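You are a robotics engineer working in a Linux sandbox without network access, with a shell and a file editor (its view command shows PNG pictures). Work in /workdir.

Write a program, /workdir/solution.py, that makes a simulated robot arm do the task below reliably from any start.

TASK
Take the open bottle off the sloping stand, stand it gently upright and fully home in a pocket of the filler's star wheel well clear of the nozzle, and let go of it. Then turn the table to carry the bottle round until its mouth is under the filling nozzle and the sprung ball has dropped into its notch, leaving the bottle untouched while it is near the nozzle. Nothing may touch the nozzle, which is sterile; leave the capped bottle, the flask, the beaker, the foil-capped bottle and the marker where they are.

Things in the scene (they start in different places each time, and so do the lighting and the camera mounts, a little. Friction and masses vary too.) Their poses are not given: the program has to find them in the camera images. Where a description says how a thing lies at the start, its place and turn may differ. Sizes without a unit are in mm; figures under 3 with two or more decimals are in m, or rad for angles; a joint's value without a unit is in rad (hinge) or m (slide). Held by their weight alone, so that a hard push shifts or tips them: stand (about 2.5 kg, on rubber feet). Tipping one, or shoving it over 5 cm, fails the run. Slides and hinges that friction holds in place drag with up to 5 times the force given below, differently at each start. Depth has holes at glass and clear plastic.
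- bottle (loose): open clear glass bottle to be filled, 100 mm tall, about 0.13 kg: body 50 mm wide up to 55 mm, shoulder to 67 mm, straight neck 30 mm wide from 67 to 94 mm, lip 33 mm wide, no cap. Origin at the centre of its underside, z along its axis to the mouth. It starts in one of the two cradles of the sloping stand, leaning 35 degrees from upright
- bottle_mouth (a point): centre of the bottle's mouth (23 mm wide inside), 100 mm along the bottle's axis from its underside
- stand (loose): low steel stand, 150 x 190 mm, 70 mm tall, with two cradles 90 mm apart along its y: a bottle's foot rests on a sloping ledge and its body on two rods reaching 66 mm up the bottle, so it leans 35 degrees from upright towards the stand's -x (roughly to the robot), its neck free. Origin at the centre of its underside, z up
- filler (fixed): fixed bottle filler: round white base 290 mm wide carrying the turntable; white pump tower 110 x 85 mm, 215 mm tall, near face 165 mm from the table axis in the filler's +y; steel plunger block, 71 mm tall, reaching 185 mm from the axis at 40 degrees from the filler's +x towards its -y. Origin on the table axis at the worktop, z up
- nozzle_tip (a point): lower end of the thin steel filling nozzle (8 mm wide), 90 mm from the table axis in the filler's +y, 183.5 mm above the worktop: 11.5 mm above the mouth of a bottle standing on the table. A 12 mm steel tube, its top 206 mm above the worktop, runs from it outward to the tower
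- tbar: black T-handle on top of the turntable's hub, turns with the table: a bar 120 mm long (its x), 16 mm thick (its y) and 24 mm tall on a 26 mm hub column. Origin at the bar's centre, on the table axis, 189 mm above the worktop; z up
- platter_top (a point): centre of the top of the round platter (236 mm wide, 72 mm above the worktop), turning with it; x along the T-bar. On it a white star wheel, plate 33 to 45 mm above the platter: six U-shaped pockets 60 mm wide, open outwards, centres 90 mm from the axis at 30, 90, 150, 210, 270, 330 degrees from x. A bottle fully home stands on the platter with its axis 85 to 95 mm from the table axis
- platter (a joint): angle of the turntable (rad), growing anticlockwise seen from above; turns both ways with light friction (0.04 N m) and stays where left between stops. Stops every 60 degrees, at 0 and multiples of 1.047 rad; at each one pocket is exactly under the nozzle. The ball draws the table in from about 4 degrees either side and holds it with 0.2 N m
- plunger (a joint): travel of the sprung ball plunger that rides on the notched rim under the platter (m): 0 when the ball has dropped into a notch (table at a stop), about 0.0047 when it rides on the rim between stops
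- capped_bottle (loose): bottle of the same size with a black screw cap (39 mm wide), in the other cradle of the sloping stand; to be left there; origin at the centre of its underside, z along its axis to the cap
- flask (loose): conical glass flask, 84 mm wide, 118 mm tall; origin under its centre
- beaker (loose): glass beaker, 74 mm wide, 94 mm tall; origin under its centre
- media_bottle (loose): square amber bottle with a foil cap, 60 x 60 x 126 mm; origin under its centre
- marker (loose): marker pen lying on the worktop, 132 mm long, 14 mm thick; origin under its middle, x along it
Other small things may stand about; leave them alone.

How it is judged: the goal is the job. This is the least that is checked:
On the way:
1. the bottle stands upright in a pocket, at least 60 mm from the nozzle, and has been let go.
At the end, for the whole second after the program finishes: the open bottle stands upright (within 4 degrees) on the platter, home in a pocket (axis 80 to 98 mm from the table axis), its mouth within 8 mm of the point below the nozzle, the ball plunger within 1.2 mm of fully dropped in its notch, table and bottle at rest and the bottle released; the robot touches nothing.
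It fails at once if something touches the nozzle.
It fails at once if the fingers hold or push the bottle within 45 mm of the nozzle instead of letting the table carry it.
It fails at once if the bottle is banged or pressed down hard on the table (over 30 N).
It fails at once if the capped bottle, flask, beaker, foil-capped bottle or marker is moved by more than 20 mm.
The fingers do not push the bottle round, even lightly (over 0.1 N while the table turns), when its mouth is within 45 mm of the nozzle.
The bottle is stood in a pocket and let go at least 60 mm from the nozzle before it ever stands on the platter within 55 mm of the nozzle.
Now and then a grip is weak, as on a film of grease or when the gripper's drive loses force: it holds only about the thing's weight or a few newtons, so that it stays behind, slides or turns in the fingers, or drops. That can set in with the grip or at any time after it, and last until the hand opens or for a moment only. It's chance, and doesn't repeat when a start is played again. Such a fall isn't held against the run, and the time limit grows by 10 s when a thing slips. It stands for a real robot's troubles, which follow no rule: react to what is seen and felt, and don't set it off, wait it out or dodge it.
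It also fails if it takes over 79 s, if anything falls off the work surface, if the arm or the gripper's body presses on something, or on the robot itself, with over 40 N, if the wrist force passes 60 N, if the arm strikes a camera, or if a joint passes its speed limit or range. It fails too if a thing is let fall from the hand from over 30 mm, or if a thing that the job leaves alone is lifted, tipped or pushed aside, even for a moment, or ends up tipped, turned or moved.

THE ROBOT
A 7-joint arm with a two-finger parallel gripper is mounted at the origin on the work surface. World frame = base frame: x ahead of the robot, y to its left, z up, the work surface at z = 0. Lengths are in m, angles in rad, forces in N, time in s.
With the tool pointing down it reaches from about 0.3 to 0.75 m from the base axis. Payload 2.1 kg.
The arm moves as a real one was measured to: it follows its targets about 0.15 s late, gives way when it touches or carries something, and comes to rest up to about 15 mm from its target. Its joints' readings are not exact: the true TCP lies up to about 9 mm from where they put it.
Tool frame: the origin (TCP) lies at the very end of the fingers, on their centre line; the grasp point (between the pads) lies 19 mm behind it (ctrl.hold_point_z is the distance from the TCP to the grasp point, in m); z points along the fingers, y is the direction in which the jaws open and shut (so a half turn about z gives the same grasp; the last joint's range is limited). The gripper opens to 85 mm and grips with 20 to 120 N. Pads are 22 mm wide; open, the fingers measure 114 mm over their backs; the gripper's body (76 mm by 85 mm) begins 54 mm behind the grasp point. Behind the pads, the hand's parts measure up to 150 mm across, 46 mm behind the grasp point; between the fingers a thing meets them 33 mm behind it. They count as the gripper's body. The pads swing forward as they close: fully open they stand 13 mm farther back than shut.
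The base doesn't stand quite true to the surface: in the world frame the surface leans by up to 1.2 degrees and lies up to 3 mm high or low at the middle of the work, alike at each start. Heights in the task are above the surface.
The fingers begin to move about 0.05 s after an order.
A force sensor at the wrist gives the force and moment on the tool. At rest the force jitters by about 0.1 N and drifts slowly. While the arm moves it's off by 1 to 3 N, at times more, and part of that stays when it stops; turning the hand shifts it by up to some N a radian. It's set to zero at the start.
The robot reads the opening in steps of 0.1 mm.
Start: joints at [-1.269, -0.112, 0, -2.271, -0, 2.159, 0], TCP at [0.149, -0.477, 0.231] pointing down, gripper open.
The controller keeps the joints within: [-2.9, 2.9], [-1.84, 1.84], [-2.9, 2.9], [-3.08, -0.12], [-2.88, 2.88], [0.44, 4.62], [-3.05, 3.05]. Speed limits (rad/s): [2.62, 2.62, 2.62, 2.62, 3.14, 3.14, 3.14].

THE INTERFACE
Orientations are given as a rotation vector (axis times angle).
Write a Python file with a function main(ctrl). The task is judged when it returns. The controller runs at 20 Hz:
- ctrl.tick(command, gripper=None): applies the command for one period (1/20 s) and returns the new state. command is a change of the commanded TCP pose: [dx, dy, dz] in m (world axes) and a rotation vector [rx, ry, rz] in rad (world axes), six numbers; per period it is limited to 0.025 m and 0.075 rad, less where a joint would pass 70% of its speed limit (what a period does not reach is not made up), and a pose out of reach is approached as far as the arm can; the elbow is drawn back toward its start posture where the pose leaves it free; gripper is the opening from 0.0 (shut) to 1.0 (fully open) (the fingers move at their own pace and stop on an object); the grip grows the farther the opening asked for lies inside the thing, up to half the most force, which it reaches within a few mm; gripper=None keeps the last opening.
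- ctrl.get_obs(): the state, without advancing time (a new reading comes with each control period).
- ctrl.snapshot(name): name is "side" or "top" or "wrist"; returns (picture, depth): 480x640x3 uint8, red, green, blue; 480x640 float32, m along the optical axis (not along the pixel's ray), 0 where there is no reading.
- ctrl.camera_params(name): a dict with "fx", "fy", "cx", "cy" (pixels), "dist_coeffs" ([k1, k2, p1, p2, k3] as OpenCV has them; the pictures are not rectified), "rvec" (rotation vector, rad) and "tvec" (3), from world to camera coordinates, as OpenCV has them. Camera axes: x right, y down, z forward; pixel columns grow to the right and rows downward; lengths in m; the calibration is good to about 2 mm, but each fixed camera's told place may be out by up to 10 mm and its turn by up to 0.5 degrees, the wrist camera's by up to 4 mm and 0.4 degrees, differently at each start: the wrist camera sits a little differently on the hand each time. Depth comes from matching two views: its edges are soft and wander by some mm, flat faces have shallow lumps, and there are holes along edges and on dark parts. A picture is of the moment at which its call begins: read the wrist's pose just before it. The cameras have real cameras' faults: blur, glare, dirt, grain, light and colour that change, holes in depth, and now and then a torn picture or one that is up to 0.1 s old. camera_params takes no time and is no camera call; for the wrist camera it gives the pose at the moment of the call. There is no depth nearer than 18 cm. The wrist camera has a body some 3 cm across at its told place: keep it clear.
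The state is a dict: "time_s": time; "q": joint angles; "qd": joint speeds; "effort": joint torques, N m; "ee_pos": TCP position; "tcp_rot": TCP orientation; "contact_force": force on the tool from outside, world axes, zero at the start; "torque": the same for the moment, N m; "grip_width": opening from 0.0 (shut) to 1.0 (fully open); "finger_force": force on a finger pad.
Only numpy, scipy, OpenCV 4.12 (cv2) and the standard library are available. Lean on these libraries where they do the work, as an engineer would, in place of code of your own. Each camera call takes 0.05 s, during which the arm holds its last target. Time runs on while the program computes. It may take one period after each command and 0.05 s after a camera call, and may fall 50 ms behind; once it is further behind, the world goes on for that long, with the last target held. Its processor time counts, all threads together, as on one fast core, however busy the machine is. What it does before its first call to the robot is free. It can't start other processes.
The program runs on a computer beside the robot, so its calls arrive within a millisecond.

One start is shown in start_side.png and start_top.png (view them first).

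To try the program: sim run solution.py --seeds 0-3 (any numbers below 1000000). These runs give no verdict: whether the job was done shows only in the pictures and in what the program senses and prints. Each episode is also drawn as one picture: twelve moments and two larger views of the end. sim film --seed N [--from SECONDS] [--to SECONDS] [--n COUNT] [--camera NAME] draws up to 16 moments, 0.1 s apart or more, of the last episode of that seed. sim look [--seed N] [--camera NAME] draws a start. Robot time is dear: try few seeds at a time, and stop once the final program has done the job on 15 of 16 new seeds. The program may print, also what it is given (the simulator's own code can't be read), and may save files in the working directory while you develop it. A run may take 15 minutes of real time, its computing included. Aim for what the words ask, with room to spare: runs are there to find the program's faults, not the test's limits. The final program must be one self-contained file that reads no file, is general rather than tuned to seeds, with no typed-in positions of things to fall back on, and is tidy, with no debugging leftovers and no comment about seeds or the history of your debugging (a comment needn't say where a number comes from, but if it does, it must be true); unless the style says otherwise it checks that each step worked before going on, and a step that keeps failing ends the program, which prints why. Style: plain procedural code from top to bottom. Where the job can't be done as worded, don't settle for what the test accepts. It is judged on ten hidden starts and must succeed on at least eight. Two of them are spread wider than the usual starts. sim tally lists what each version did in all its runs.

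View /workdir/start_side.png

View /workdir/start_top.png

```bash
cd /workdir; ls -la; sim --help; sim run --help; sim look --help; sim film --help; nproc; python3 -c "import cv2,scipy,numpy;print(cv2.__version__,scipy.__version__,numpy.__version__)"; python3 -c "import matplotlib"
```

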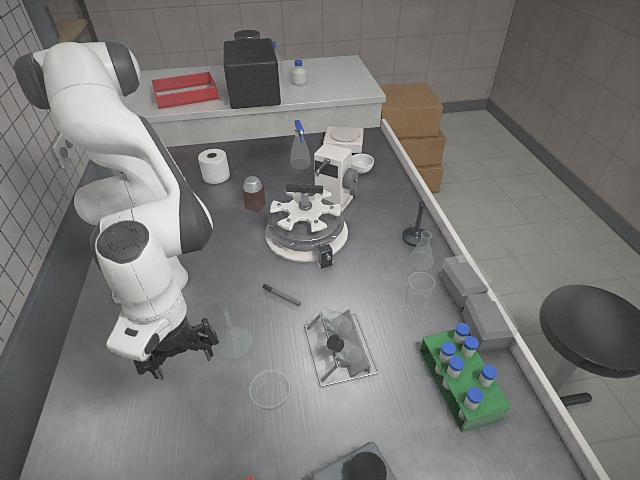

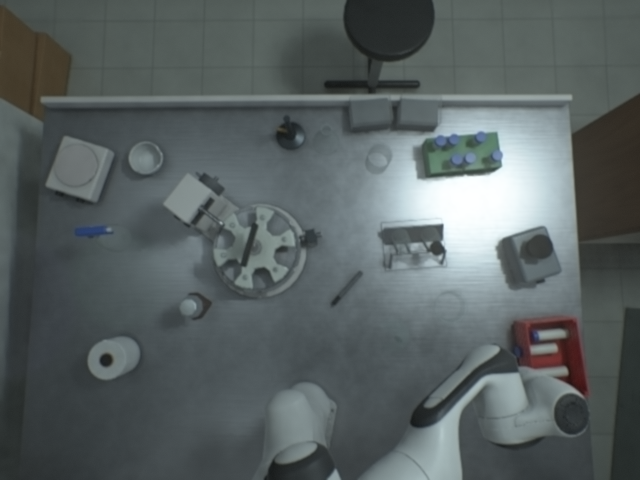

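```text
total 752
drwxr-xr-x  3 agent agent   4096 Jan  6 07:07 .
drwxr-xr-x 23 root  root    4096 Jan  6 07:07 ..
drwxr-xr-x  2 agent agent   4096 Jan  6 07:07 pics
-rw-r--r--  1 agent agent 463448 Jan  1  1970 start_side.png
-rw-r--r--  1 agent agent 288921 Jan  1  1970 start_top.png
usage: sim [-h] {run,look,film,tally} ...

positional arguments:
  {run,look,film,tally}

options:
  -h, --help            show this help message and exit
usage: sim run [-h] [--seeds SEEDS] [--film] program

positional arguments:
  program

options:
  -h, --help     show this help message and exit
  --seeds SEEDS
  --film
usage: sim look [-h] [--seed SEED] [--camera CAMERA]

options:
  -h, --help       show this help message and exit
  --seed SEED
  --camera CAMERA
usage: sim film [-h] [--seed SEED] [--from START] [--to STOP] [--n N]
                [--camera CAMERA]

options:
  -h, --help       show this help message and exit
  --seed SEED
  --from START
  --to STOP
  --n N
  --camera CAMERA
4
4.12.0 1.16.1 2.3.5
Traceback (most recent call last):
  File "<string>", line 1, in <module>
    import matplotlib
ModuleNotFoundError: No module named 'matplotlib'
```

```bash
cd /workdir; for s in 1 2 3 4 5 6; do sim look --seed $s --camera top; done; sim look --seed 1 --camera wrist; ls pics; sim tally
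```

```text
picture: /workdir/pics/look_1.png
picture: /workdir/pics/look_2.png
picture: /workdir/pics/look_3.png
picture: /workdir/pics/look_4.png
picture: /workdir/pics/look_5.png
picture: /workdir/pics/look_6.png
picture: /workdir/pics/look_7.png
look_1.png
look_2.png
look_3.png
look_4.png
look_5.png
look_6.png
look_7.png
no runs yet
```

```bash
cd /workdir; python3 -c "
import cv2,numpy as np
I=[cv2.imread(f'pics/look_{i}.png') for i in range(1,7)]
print(I[0].shape)
cv2.imwrite('m.png',np.vstack([np.hstack(I[:3]),np.hstack(I[3:])]))"
```

View /workdir/m.png

View /workdir/pics/look_7.png

```text
(480, 640, 3)
```

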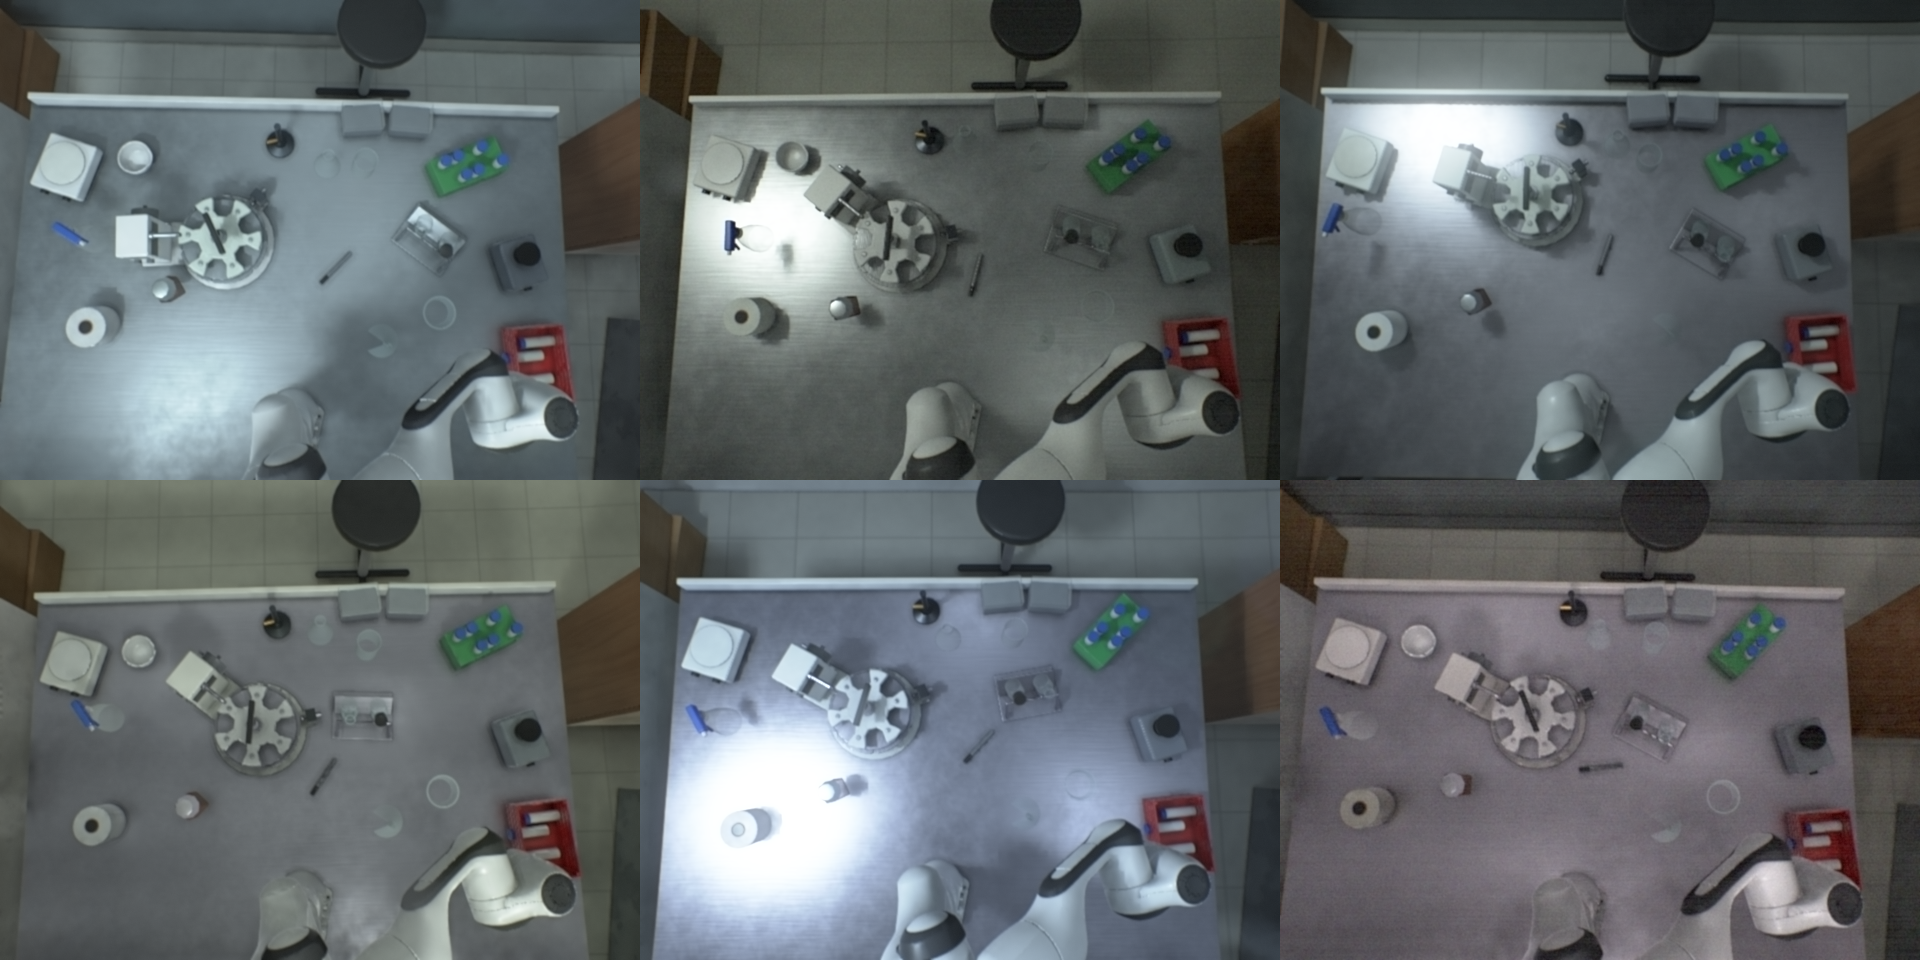

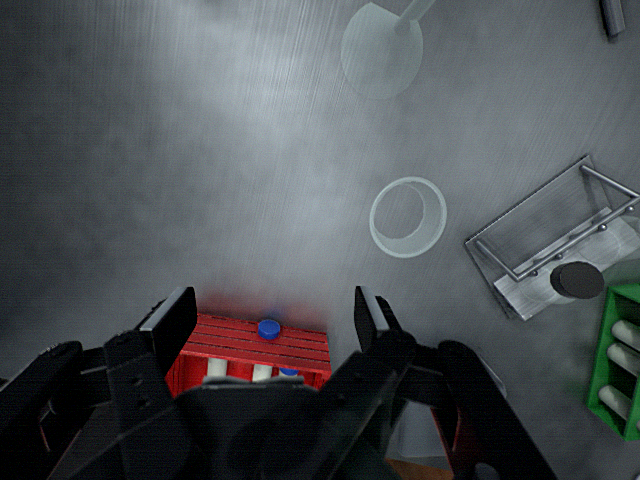

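```bash
cd /workdir; mkdir -p data; cat > probe0.py <<'E'
import numpy as np, pickle, time, cv2
from scipy.spatial.transform import Rotation as Rot
def main(ctrl):
    o=ctrl.get_obs(); print(o, ctrl.hold_point_z, [a for a in dir(ctrl) if not a.startswith('_')])
    D={}
    for n in ['top','side','wrist']:
        p=ctrl.camera_params(n); im,d=ctrl.snapshot(n); D[n]=(im,d,p,o); print(n,p)
    pickle.dump(D,open('data/s_%d.pkl'%int(time.time()*1000),'wb'))
E
time sim run probe0.py --seeds 0-1; ls data pics
```

```text
seed 0: ran (1.45 s)
  peaks (forces smoothed over 0.04 s; joint_speed as a share of its limit): {'wrist_N': 0.07, 'joint_speed': 0.0}
  printed:
    {'time_s': 0.0, 'q': array([-1.26900544e+00, -1.07410099e-01,  1.03507384e-05, -2.27007538e+00,
           -2.60273429e-07,  2.15932440e+00,  1.03938721e-05]), 'qd': array([-0.00206661, -0.00106489, -0.00179901, -0.00015051,  0.00099865,
            0.00327066, -0.00088814]), 'effort': array([-7.81333630e-03, -2.74691789e+01, -6.01645117e-02,  2.33918445e+01,
            6.65806868e-01,  2.51129255e+00, -6.39116047e-02]), 'ee_pos': array([ 0.14859633, -0.47732511,  0.22955888]), 'tcp_rot': array([-2.52853739,  1.86108915,  0.00422504]), 'contact_force': array([0., 0., 0.]), 'torque': array([-0.00256138, -0.0016568 , -0.00385272]), 'finger_force': 0.0, 'grip_width': 0.9995316159250586} 0.0187 ['PlanningError', 'camera_params', 'get_obs', 'hold_point_z', 'snapshot', 'tick']
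    top {'fx': 436.02666666666664, 'fy': 436.02666666666664, 'cx': 319.5, 'cy': 239.5, 'dist_coeffs': array([-0.05,  0.06,  0.  ,  0.  ,  0.  ]), 'rvec': array([ 2.16629345, -2.14976886,  0.11312644]), 'tvec': array([-0.06122479,  0.50514172,  1.30294951])}
    side {'fx': 413.08666666666664, 'fy': 413.08666666666664, 'cx': 319.5, 'cy': 239.5, 'dist_coeffs': array([-0.,  0.,  0.,  0.,  0.]), 'rvec': array([ 2.2906102 , -0.21742323,  0.0701556 ]), 'tvec': array([-0.49096004,  0.12216689,  1.28941232])}
    wrist {'fx': 269.12, 'fy': 287.88000000000005, 'cx': 305.18, 'cy': 232.85999999999999, 'dist_coeffs': array([0., 0., 0., 0., 0.]), 'rvec': array([-2.82186035, -0.42814367, -0.06359364]), 'tvec': array([-0.01456013, -0.51570979,  0.2334504 ])}
seed 1: ran (1.45 s)
  peaks (forces smoothed over 0.04 s; joint_speed as a share of its limit): {'wrist_N': 0.07, 'joint_speed': 0.0}
  printed:
    {'time_s': 0.0, 'q': array([-1.26899886e+00, -1.07404067e-01,  1.17195738e-06, -2.27008193e+00,
            1.59897909e-06,  2.15934181e+00, -2.61536072e-06]), 'qd': array([-0.0017641 , -0.00029663,  0.00214778,  0.00163911,  0.00125832,
            0.00170041, -0.00029547]), 'effort': array([-3.49455116e-03, -2.74370430e+01, -4.47156308e-02,  2.34300987e+01,
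            6.94433087e-01,  2.52363497e+00, -6.44147659e-02]), 'ee_pos': array([ 0.14859598, -0.47732676,  0.22955442]), 'tcp_rot': array([-2.52854682,  1.86107771,  0.00421657]), 'contact_force': array([0., 0., 0.]), 'torque': array([ 0.0038019 , -0.00869858,  0.00257356]), 'finger_force': 0.0, 'grip_width': 0.9995316159250586} 0.0187 ['PlanningError', 'camera_params', 'get_obs', 'hold_point_z', 'snapshot', 'tick']
    top {'fx': 436.02666666666664, 'fy': 436.02666666666664, 'cx': 319.5, 'cy': 239.5, 'dist_coeffs': array([-0.05,  0.06,  0.  ,  0.  ,  0.  ]), 'rvec': array([ 2.18232235, -2.14933303,  0.14127369]), 'tvec': array([-0.07027027,  0.50192399,  1.2792863 ])}
    side {'fx': 413.08666666666664, 'fy': 413.08666666666664, 'cx': 319.5, 'cy': 239.5, 'dist_coeffs': array([-0.,  0.,  0.,  0.,  0.]), 'rvec': array([ 2.28515578, -0.1685772 ,  0.05945316]), 'tvec': array([-0.48042804,  0.11548892,  1.29792493])}
    wrist {'fx': 269.12, 'fy': 287.88000000000005, 'cx': 305.18, 'cy': 232.85999999999999, 'dist_coeffs': array([0., 0., 0., 0., 0.]), 'rvec': array([-2.82186035, -0.42814367, -0.06359364]), 'tvec': array([-0.01455539, -0.51570895,  0.2334491 ])}
2 run
data:
s_1799219319756.pkl
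s_1799219320718.pkl

pics:
look_1.png
look_2.png
look_3.png
look_4.png
look_5.png
look_6.png
look_7.png

real	0m8.106s
user	0m0.043s
sys	0m0.020s
```

```bash
cd /workdir; cat > u.py <<'E'
import numpy as np, cv2, pickle, glob
from scipy.spatial.transform import Rotation as Rot
np.set_printoptions(precision=4,suppress=True,linewidth=160)
def K(p): return np.array([[p['fx'],0,p['cx']],[0,p['fy'],p['cy']],[0,0,1]])
def cloud(d,p):
    u,v=np.meshgrid(np.arange(640.),np.arange(480.))
    n=cv2.undistortPoints(np.stack([u,v],-1).reshape(-1,1,2),K(p),np.array(p['dist_coeffs'])).reshape(480,640,2)
    P=np.dstack([n*d[...,None],d]); R=Rot.from_rotvec(p['rvec']).as_matrix()
    return (P-p['tvec'])@R
def hcol(d,p,lo=-.02,hi=.23):
    z=cloud(d,p)[...,2]
    c=cv2.applyColorMap(np.clip((z-lo)/(hi-lo)*255,0,255).astype(np.uint8),cv2.COLORMAP_TURBO); c[d==0]=0
    return c
E
python3 -c "
from u import *
D=pickle.load(open(sorted(glob.glob('data/s_*'))[1],'rb'))
cv2.imwrite('m.png',np.vstack([np.hstack([D[n][0][...,::-1] for n in D]),np.hstack([hcol(D[n][1],D[n][2]) for n in D])]))
for n in D:
    p=D[n][2];R=Rot.from_rotvec(p['rvec']).as_matrix();print(n,-R.T@p['tvec'])
o=D['wrist'][3];T=Rot.from_rotvec(o['tcp_rot']).as_matrix()
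print(T);print(T.T@(-R.T@p['tvec']-o['ee_pos']));print(T.T@R.T)
"
```

View /workdir/m.png

```text
top [ 0.3538 -0.0706  1.3515]
side [ 0.3434 -0.9572  0.9404]
wrist [ 0.1405 -0.4039  0.3712]
[[ 0.2972 -0.9548 -0.001 ]
 [-0.9548 -0.2972  0.0032]
 [-0.0033  0.     -1.    ]]
[-0.073  -0.0141 -0.1414]
[[ 0.0005  0.9572  0.2893]
 [-1.      0.0007 -0.0005]
 [-0.0007 -0.2893  0.9572]]
```

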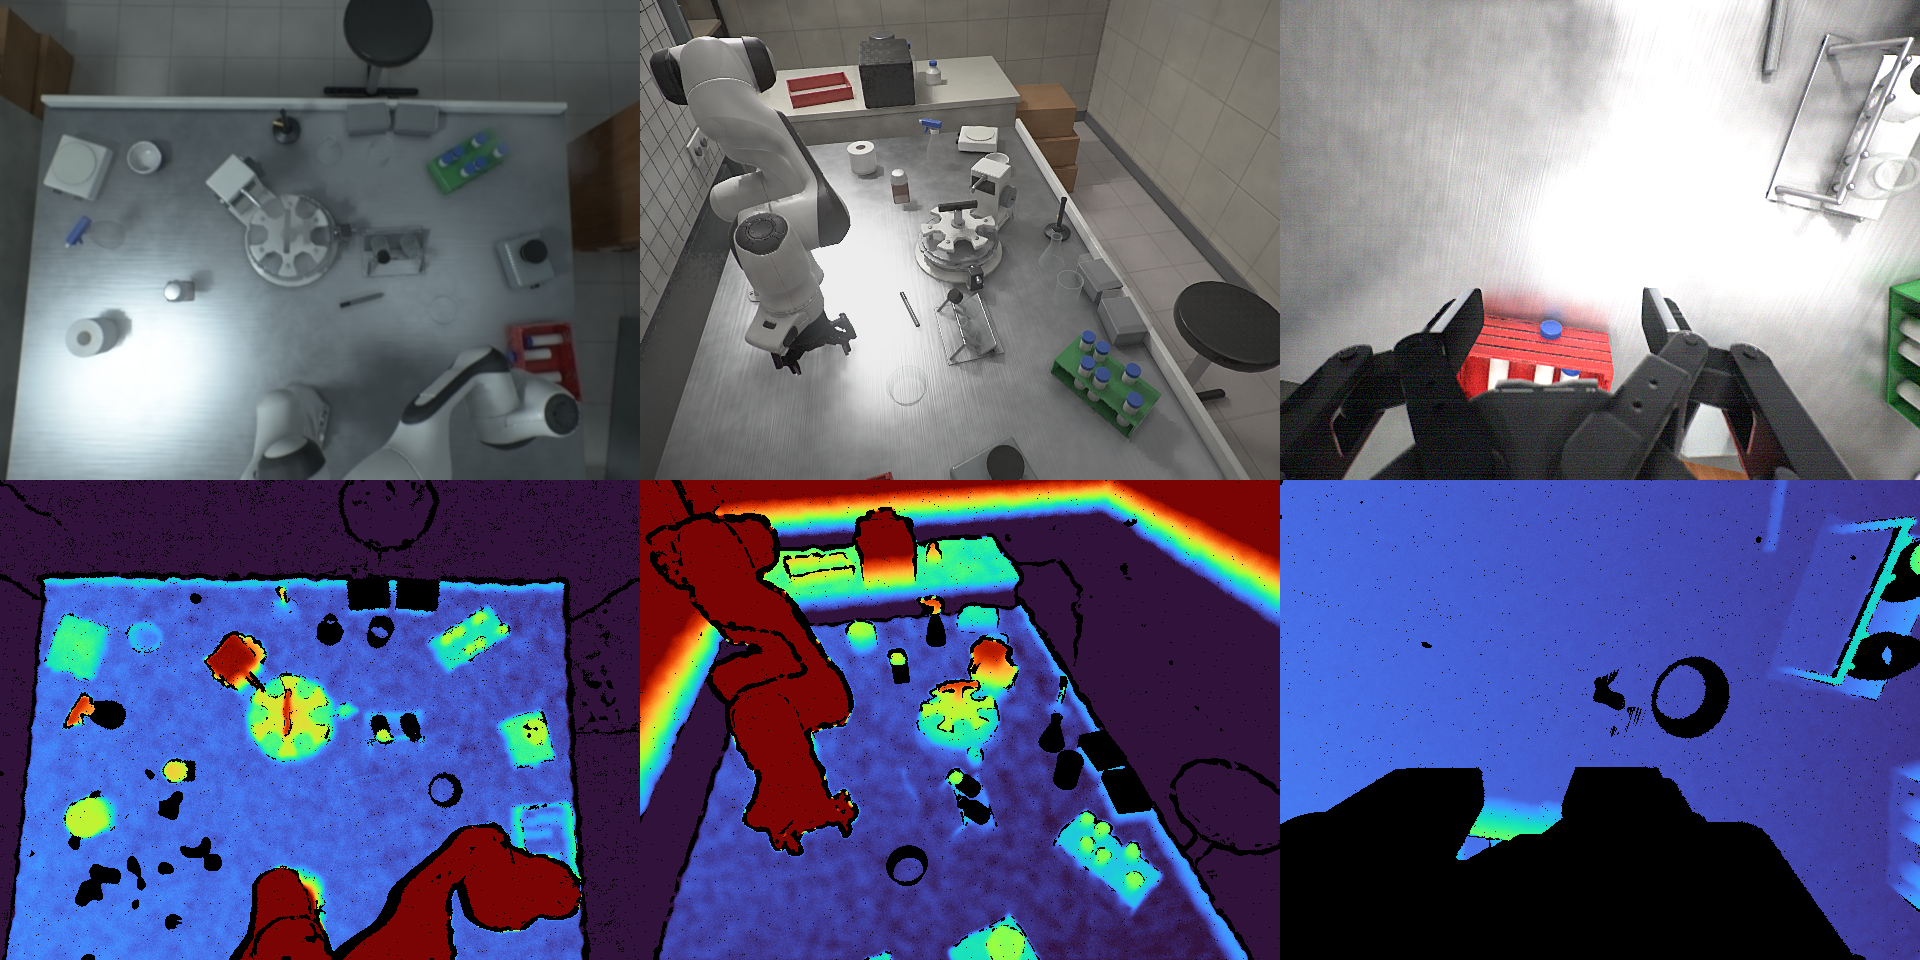

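```bash
cd /workdir; cat > t1.py <<'E'
from u import *
out=[]
for f in sorted(glob.glob('data/s_*')):
    D=pickle.load(open(f,'rb'))
    row=[]
    for n in ['top','side','wrist']:
        im,d,p,o=D[n]; P=cloud(d,p); Q=P[(d>0)&(abs(P[...,2])<.03)&(P[...,0]>.15)&(P[...,0]<.8)&(abs(P[...,1])<.5)]
        A=np.c_[Q[:,:2],np.ones(len(Q))]; m=np.ones(len(Q),bool)
        for t in [.015,.008,.005,.004]:
            c=np.linalg.lstsq(A[m],Q[m,2],rcond=None)[0]; r=Q[:,2]-A@c; m=abs(r)<t
        print(n,c,r[m].std())
        h=P[...,2]-P[...,0]*c[0]-P[...,1]*c[1]-c[2]
        col=cv2.applyColorMap(np.clip((h+.01)/.14*255,0,255).astype(np.uint8),cv2.COLORMAP_TURBO); col[d==0]=0
        if n=='top':
            s=np.s_[170:310,330:490]
            k=(d>0)&(h>.085); k2=np.zeros_like(k);k2[s]=k[s];print(np.median(P[k2],0),np.percentile(h[k2],[10,50,90]))
        elif n=='side': s=np.s_[260:400,260:420]
        else: continue
        row+= [cv2.resize(x[s],None,fx=3,fy=3,interpolation=0) for x in (im[...,::-1],col)]
    out.append(np.hstack(row))
cv2.imwrite('m.png',np.vstack(out))
E
python3 t1.py
```

View /workdir/m.png

```text
top [-0.0035  0.0163 -0.0034] 0.0021538838829309216
[ 0.6928 -0.4853  0.089 ] [0.0905 0.1025 0.1109]
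side [-0.006   0.0093  0.    ] 0.00211255571814636
wrist [-0.0117 -0.0217 -0.0056] 0.0013882492898621163
top [-0.0067  0.0077  0.0121] 0.002135262601046285
[ 0.4572 -0.2436  0.1084] [0.0889 0.1013 0.112 ]
side [-0.0106  0.0121  0.0013] 0.0020898671090096303
wrist [-0.0178 -0.012   0.0007] 0.0014588664600277313
```

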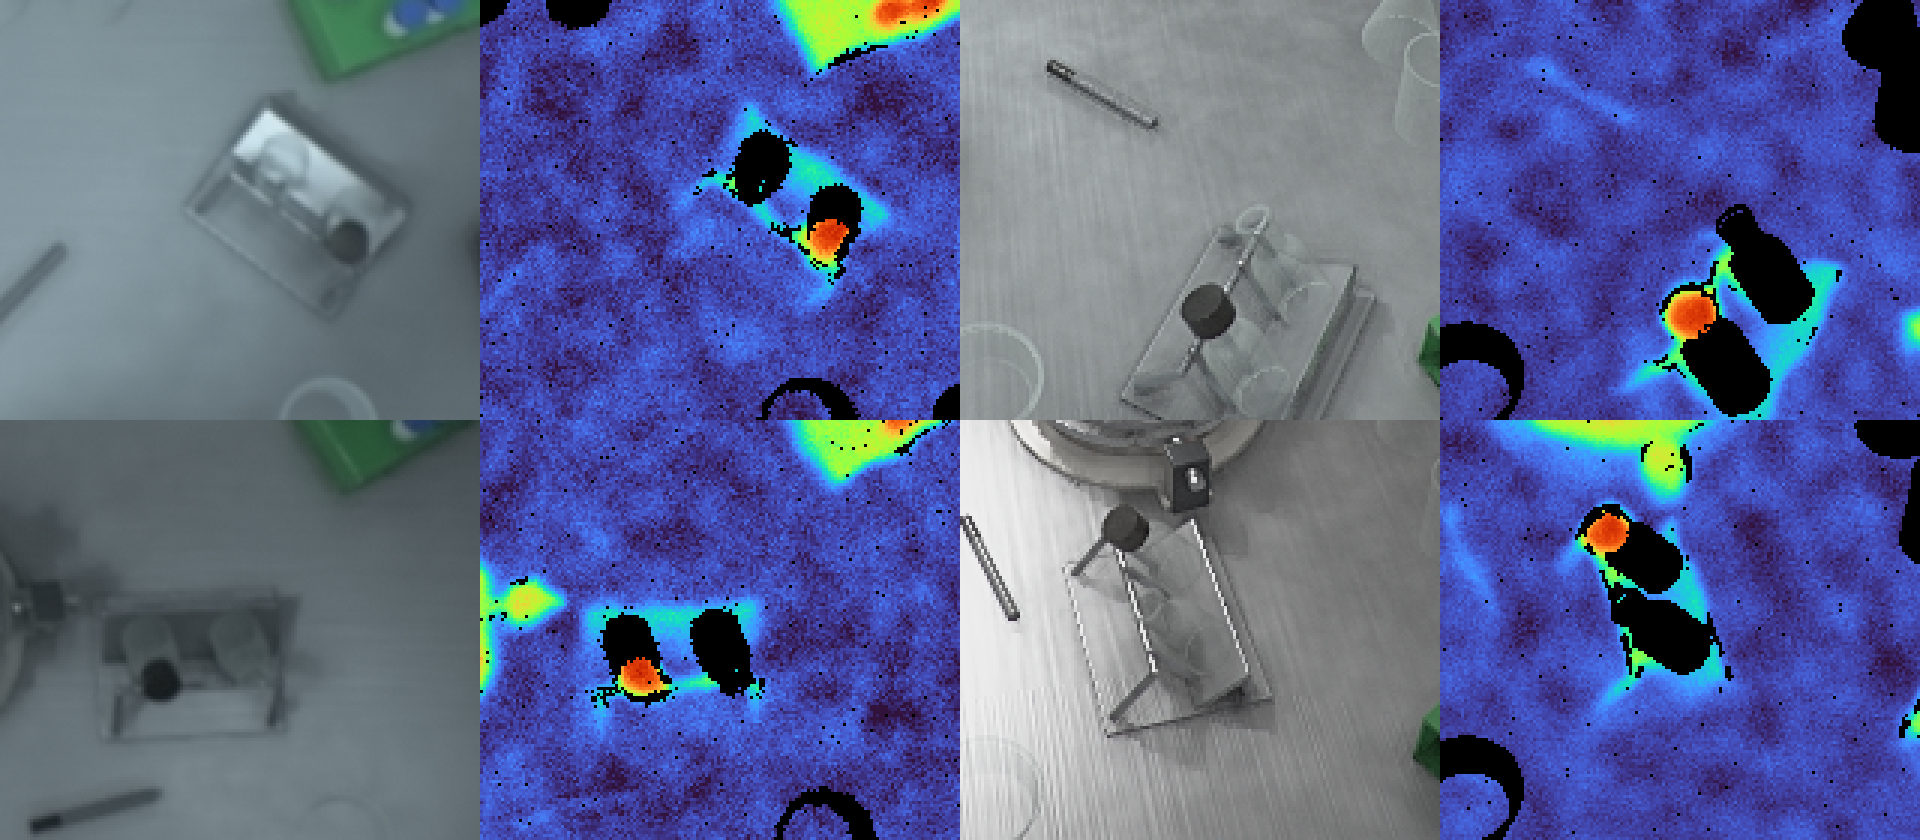

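```bash
cd /workdir; cat > lib0.py <<'E'
import numpy as np, cv2, pickle, time
from scipy.spatial.transform import Rotation as Rot
LEAN=np.radians(35)
def Kmat(p): return np.array([[p['fx'],0,p['cx']],[0,p['fy'],p['cy']],[0,0,1]])
RAYS={}
def make_view(name,im,d,p):
    if name not in RAYS:
        u,v=np.meshgrid(np.arange(640.),np.arange(480.))
        n=cv2.undistortPoints(np.stack([u,v],-1).reshape(-1,1,2),Kmat(p),np.array(p['dist_coeffs'])).reshape(480,640,2)
        RAYS[name]=np.dstack([n,np.ones((480,640))]).astype(np.float32)
    R=Rot.from_rotvec(p['rvec']).as_matrix(); c=-R.T@p['tvec']
    P=(RAYS[name]*d[...,None])@R.astype(np.float32)+c.astype(np.float32)
    Q=P[::4,::4][d[::4,::4]>0]; Q=Q[(abs(Q[:,2])<.035)&(Q[:,0]>.15)&(Q[:,0]<.8)&(abs(Q[:,1])<.6)]
    A=np.c_[Q[:,:2],np.ones(len(Q))]; m=np.ones(len(Q),bool)
    for t in [.015,.008,.005,.004,.004]:
        pl=np.linalg.lstsq(A[m],Q[m,2],rcond=None)[0]; m=abs(Q[:,2]-A@pl)<t
    h=P[...,2]-P[...,0]*pl[0]-P[...,1]*pl[1]-pl[2]
    return dict(im=im,d=d,p=p,R=R,c=c,P=P,h=np.where(d>0,h,np.nan),pl=pl)
def project(v,X):
    p=v['p'];Y=(X-v['c'])@v['R'].T;n=Y[...,:2]/Y[...,2:];r=(n**2).sum(-1,keepdims=True);k=p['dist_coeffs']
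    return n*(1+k[0]*r+k[1]*r*r)*[p['fx'],p['fy']]+[p['cx'],p['cy']]
def sample(img,v,X):
    X=X.copy();X[...,2]+=X[...,:2]@v['pl'][:2]+v['pl'][2]
    uv=np.rint(project(v,X)).astype(int)
    return img[np.clip(uv[...,1],0,479),np.clip(uv[...,0],0,639)]
def find_stand(views):
    holes=[cv2.blur((v['d']==0).astype(np.float32),(7,7)) for v in views]
    G=np.stack(np.meshgrid(np.arange(.25,.85,.005),np.arange(-.65,.5,.005),[.058]),-1).reshape(-1,3)
    G=G[sum(sample(H,v,G) for H,v in zip(holes,views))>1.3]
    best=(-9,)
    for yaw in np.radians(np.arange(-75,76,5)):
        ex=np.array([np.cos(yaw),np.sin(yaw),0]);ey=np.array([-ex[1],ex[0],0]);a=-np.sin(LEAN)*ex+[0,0,np.cos(LEAN)]
        for s in(-1,1):
            pos=[a*k for k in(-.025,0,.025,.045)]+[a*k+ey*s*.09 for k in(-.025,0,.02)]
            neg=[ey*s*k for k in(-.05,.045,.14)]+[-a*.06+ey*s*k for k in(0,.09)]
            sc=0
            for H,v in zip(holes,views):
                sc=sc+sample(H,v,G[:,None]+np.array(pos)).mean(1)-sample(H,v,G[:,None]+np.array(neg)).mean(1)
                hi=(abs(v['h']-.11)<.02).astype(np.float32) if 'hi' not in v else v['hi']; v['hi']=hi
                sc=sc+.3*sample(hi,v,G+a*.067+ey*s*.09)-.3*sample(hi,v,G+a*.067)
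            i=sc.argmax()
            if sc[i]>best[0]: best=(sc[i],G[i]-a*.035,yaw,s)
    return best
def find_filler(v):
    P,h=v['P'],v['h'];res=.005
    def grid(m):
        return (np.histogram2d(P[m][:,0],P[m][:,1],[140,260],[[.2,.9],[-.6,.7]])[0]>0).astype(np.float32)
    r=np.hypot(*np.mgrid[-30:31,-30:31])*res
    disc=((r<.118)&(r>.04))*1.;ring=((r>.13)&(r<.15))*1.
    sc=cv2.filter2D(grid((h>.06)&(h<.13)),-1,disc/disc.sum()-ring/ring.sum())
    i,j=np.unravel_index(sc.argmax(),sc.shape);c=np.array([.2+(i+.5)*res,-.6+(j+.5)*res])
    Q=P[(h>.2)&(h<.23)][:,:2]-c;rr=np.hypot(*Q.T);Q=Q[(rr>.16)&(rr<.26)]
    m=np.median(Q,0)
    return sc.max(),c,np.arctan2(m[1],m[0])
E
cat > t2.py <<'E'
from u import *
from lib0 import *
for f in sorted(glob.glob('data/s_*')):
    D=pickle.load(open(f,'rb'));t=time.time()
    V=[make_view(n,*D[n][:3]) for n in ['top','side']]
    print(find_stand(V),find_filler(V[0]),time.time()-t)
E
python3 t2.py
cat lib0.py > probe1.py; cat >> probe1.py <<'E'
LOG=[];SN=[]
def toolR(yaw,tilt=0):
    return Rot.from_euler('z',yaw)*Rot.from_euler('y',-tilt)*Rot.from_euler('x',np.pi)
def main(ctrl):
    o=ctrl.get_obs();S=dict(p=o['ee_pos'].copy(),R=Rot.from_rotvec(o['tcp_rot']),o=o)
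    def step(p,R,g=None):
        o=ctrl.tick(np.r_[p-S['p'],(R*S['R'].inv()).as_rotvec()],g);S.update(p=p,R=R,o=o);LOG.append((p,R.as_rotvec(),o));return o
    def move(p,R,v=.3,w=.9,wait=10):
        p0,R0=S['p'],S['R'];dr=(R*R0.inv()).as_rotvec()
        n=int(max(6,1.57*20*max(np.linalg.norm(p-p0)/v,np.linalg.norm(dr)/w)))
        for i in range(1,n+1):
            s=.5-.5*np.cos(np.pi*i/n);step(p0+(p-p0)*s,Rot.from_rotvec(dr*s)*R0)
        for i in range(wait): step(p,R)
        o=S['o'];print(round(o['time_s'],2),'err',np.round(o['ee_pos']-p,4),np.round((Rot.from_rotvec(o['tcp_rot'])*R.inv()).as_rotvec(),4),np.round(o['q'],2),np.round(o['contact_force'],2))
    def snap(n,tag):
        o=ctrl.get_obs();p=ctrl.camera_params(n);im,d=ctrl.snapshot(n);SN.append((tag,n,im,d,p,o));return make_view(n,im,d,p)
    V=[snap(n,'start') for n in['top','side']];snap('wrist','start')
    sc,foot,yaw,s=find_stand(V);fs,c,ty=find_filler(V[0]);print(sc,foot,yaw,s,fs,c,ty)
    Rg=toolR(yaw,LEAN);a=-Rg.apply([0,0,1])
    move(foot+a*.1+[0,0,.13],toolR(yaw));snap('wrist','stand0')
    move(foot+a*.19,Rg);snap('wrist','stand1')
    move(foot+a*.14,Rg);snap('wrist','stand2')
    move(foot+a*.19+[0,0,.09],Rg,wait=0)
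    ang=ty+np.pi; e=np.array([np.cos(ang),np.sin(ang)]);ang=(ang+np.pi)%(2*np.pi)-np.pi
    move(np.r_[c+e*.09,.29],toolR(ang));snap('wrist','fill0');snap('side','fill0')
    move(np.r_[c+e*.09,.24],toolR(ang));snap('wrist','fill1')
    move(np.r_[c,.3],toolR(ang));snap('wrist','fill2')
    move(np.r_[c,.3],toolR(ang+np.pi/2));snap('wrist','fill3')
    move(np.r_[c,.3],toolR(ang+np.pi));snap('wrist','fill4')
    for i in range(15): step(S['p'],S['R'],0.)
    snap('wrist','shut')
    pickle.dump((SN,LOG),open('data/p1_%d.pkl'%int(time.time()*1000),'wb'))
E
sim run probe1.py --seeds 2-3
```

```text
(np.float32(2.2285714), array([ 0.5814, -0.4015,  0.0293]), np.float64(-0.6108652381980153), -1) (np.float32(0.9281497), array([0.4925, 0.2175]), np.float64(1.6242036126050539)) 0.2352008819580078
(np.float32(2.3306122), array([ 0.52  , -0.3283,  0.0293]), np.float64(0.08726646259971647), 1) (np.float32(0.94118613), array([0.5075, 0.0275]), np.float64(0.8270376804714292)) 0.1564328670501709
seed 2: ran (20.27 s, 0.12 s of it while the program computed)
  peaks (forces smoothed over 0.04 s; joint_speed as a share of its limit): {'wrist_N': 2.4, 'joint_speed': 0.68}
  printed:
    2.3813412 [ 0.53386449 -0.45686611  0.02932968] -0.3490658503988659 1 0.91748077 [0.4825 0.1575] 0.8773442002911307
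    2.47 err [ 0.0024 -0.0008 -0.0018] [-0.0073 -0.0261 -0.0177] [-0.91  0.31  0.19 -1.71 -0.05  2.04 -0.34] [-0.05  0.68 -0.05]
    4.07 err [ 0.0004 -0.0007 -0.0043] [0.0235 0.0045 0.001 ] [-0.96  0.06  0.19 -2.39  1.02  2.86 -1.35] [-0.11  0.68  0.2 ]
    4.92 err [-0.0004  0.0023 -0.0044] [0.023  0.0042 0.0032] [-0.92  0.21  0.21 -2.29  1.14  2.93 -1.46] [-0.23  0.57  0.43]
    5.67 err [ 0.0149 -0.0156 -0.0079] [-0.0306 -0.0244  0.0033] [-0.92 -0.06  0.13 -2.34  0.79  2.78 -1.12] [-0.14  0.41  1.23]
    9.62 err [-0.0014 -0.0014 -0.0013] [-0.001  -0.0075  0.0168] [-0.45 -0.46  0.59 -2.38  0.27  1.98  2.22] [-0.79 -0.75 -0.07]
    10.52 err [-0.0043  0.0001 -0.002 ] [0.0083 0.0237 0.017 ] [-0.28 -0.35  0.46 -2.45  0.19  2.11  2.3 ] [-0.63 -0.54 -0.17]
    11.62 err [ 0.002   0.0009 -0.0036] [ 0.0136 -0.0104  0.0184] [-0.1  -0.16  0.39 -2.14  0.08  2.    2.5 ] [-0.49 -0.39 -0.26]
    14.87 err [ 0.0008  0.0019 -0.0004] [ 0.0098 -0.0132 -0.0184] [ 0.23 -0.16  0.08 -2.14  0.02  2.    1.02] [ 0.25  0.43 -0.03]
    18.12 err [ 0.0005  0.0027 -0.0003] [ 0.0184 -0.0102 -0.0193] [ 0.34 -0.16 -0.02 -2.14  0.01  2.   -0.55] [-0.82  1.17  0.07]
seed 3: ran (19.32 s, 0.23 s of it while the program computed)
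  peaks (forces smoothed over 0.04 s; joint_speed as a share of its limit): {'wrist_N': 3.08, 'joint_speed': 0.7}
  printed:
    2.4379008 [ 0.49738561 -0.46003759  0.02932968] -0.5235987755982988 1 0.91701627 [0.6075 0.1375] 1.3395174499105897
    2.42 err [ 0.0026 -0.0009 -0.0019] [-0.0086 -0.0265 -0.0183] [-0.94  0.23  0.18 -1.83 -0.03  2.08 -0.2 ] [-0.52  0.14 -0.02]
    4.03 err [ 0.0015  0.0002 -0.0039] [0.0272 0.0146 0.0013] [-0.82 -0.02  0.1  -2.51  1.    3.   -1.14] [-0.54  0.01 -0.37]
    4.88 err [ 0.0005  0.0009 -0.0038] [0.0289 0.0106 0.0038] [-0.78  0.15  0.1  -2.38  1.24  3.04 -1.38] [-0.37  0.43 -0.32]
    5.62 err [ 0.0182 -0.0154 -0.0072] [-0.0246 -0.0158  0.0058] [-0.81 -0.15  0.05 -2.47  0.63  2.9  -0.82] [-0.33  0.1   1.68]
    8.68 err [ 0.0035 -0.0023 -0.0014] [ 0.005  -0.0214  0.022 ] [-0.5   0.11  0.6  -1.87 -0.07  1.99  1.91] [ 0.15 -0.26 -0.26]
    9.57 err [-0.001  -0.0013 -0.002 ] [0.0094 0.016  0.0214] [-0.35  0.16  0.45 -1.93 -0.07  2.06  1.91] [ 0.15 -0.46  0.22]
    10.68 err [ 0.0031 -0.0022 -0.0024] [ 0.0113 -0.0192  0.0108] [-0.1   0.21  0.35 -1.72 -0.07  1.93  2.05] [-0.16 -0.56 -0.51]
    13.93 err [ 0.0046 -0.0029 -0.0006] [-0.0077 -0.0179 -0.0125] [ 0.06  0.21  0.18 -1.7  -0.05  1.92  0.49] [-0.7   0.23 -0.32]
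    17.18 err [ 0.0041 -0.0017 -0.0009] [-0.0128 -0.0166 -0.0134] [ 0.11  0.21  0.13 -1.7  -0.04  1.92 -1.08] [-1.26 -0.59 -0.28]
seed 2 drawn, picture: /workdir/pics/film_4_2.png
seed 3 drawn, picture: /workdir/pics/film_4_3.png
2 run
```

```bash
cd /workdir; cat > t3.py <<'E'
from u import *
from lib0 import *
import sys
SN,LOG=pickle.load(open(sorted(glob.glob('data/p1_*'))[int(sys.argv[1])],'rb'))
T=[]
for tag,n,im,d,p,o in SN:
    if tag not in sys.argv[2:] or n!='wrist': continue
    v=make_view(n,im,d,p);print(tag,v['pl'])
    col=cv2.applyColorMap(np.clip((np.nan_to_num(v['h'])+.01)/(.14 if 'stand' in tag else .23)*255,0,255).astype(np.uint8),cv2.COLORMAP_TURBO); col[d==0]=0
    T.append(np.vstack([im[...,::-1],col]))
cv2.imwrite(f'm{sys.argv[1]}.png',np.hstack(T))
E
python3 t3.py 0 stand0 stand1 stand2; python3 t3.py 1 fill0 fill1 fill2
```

View /workdir/m0.png

View /workdir/m1.png

View /workdir/pics/film_4_2.png

```text
stand0 [-0.0042 -0.022  -0.0037]
stand1 [-0.0089 -0.0238 -0.0011]
stand2 [-0.0083 -0.0242 -0.0009]
fill0 [ 0.0133 -0.0162  0.0029]
fill1 [ 0.0153 -0.0133  0.0016]
fill2 [ 0.02   -0.0113  0.0006]
```

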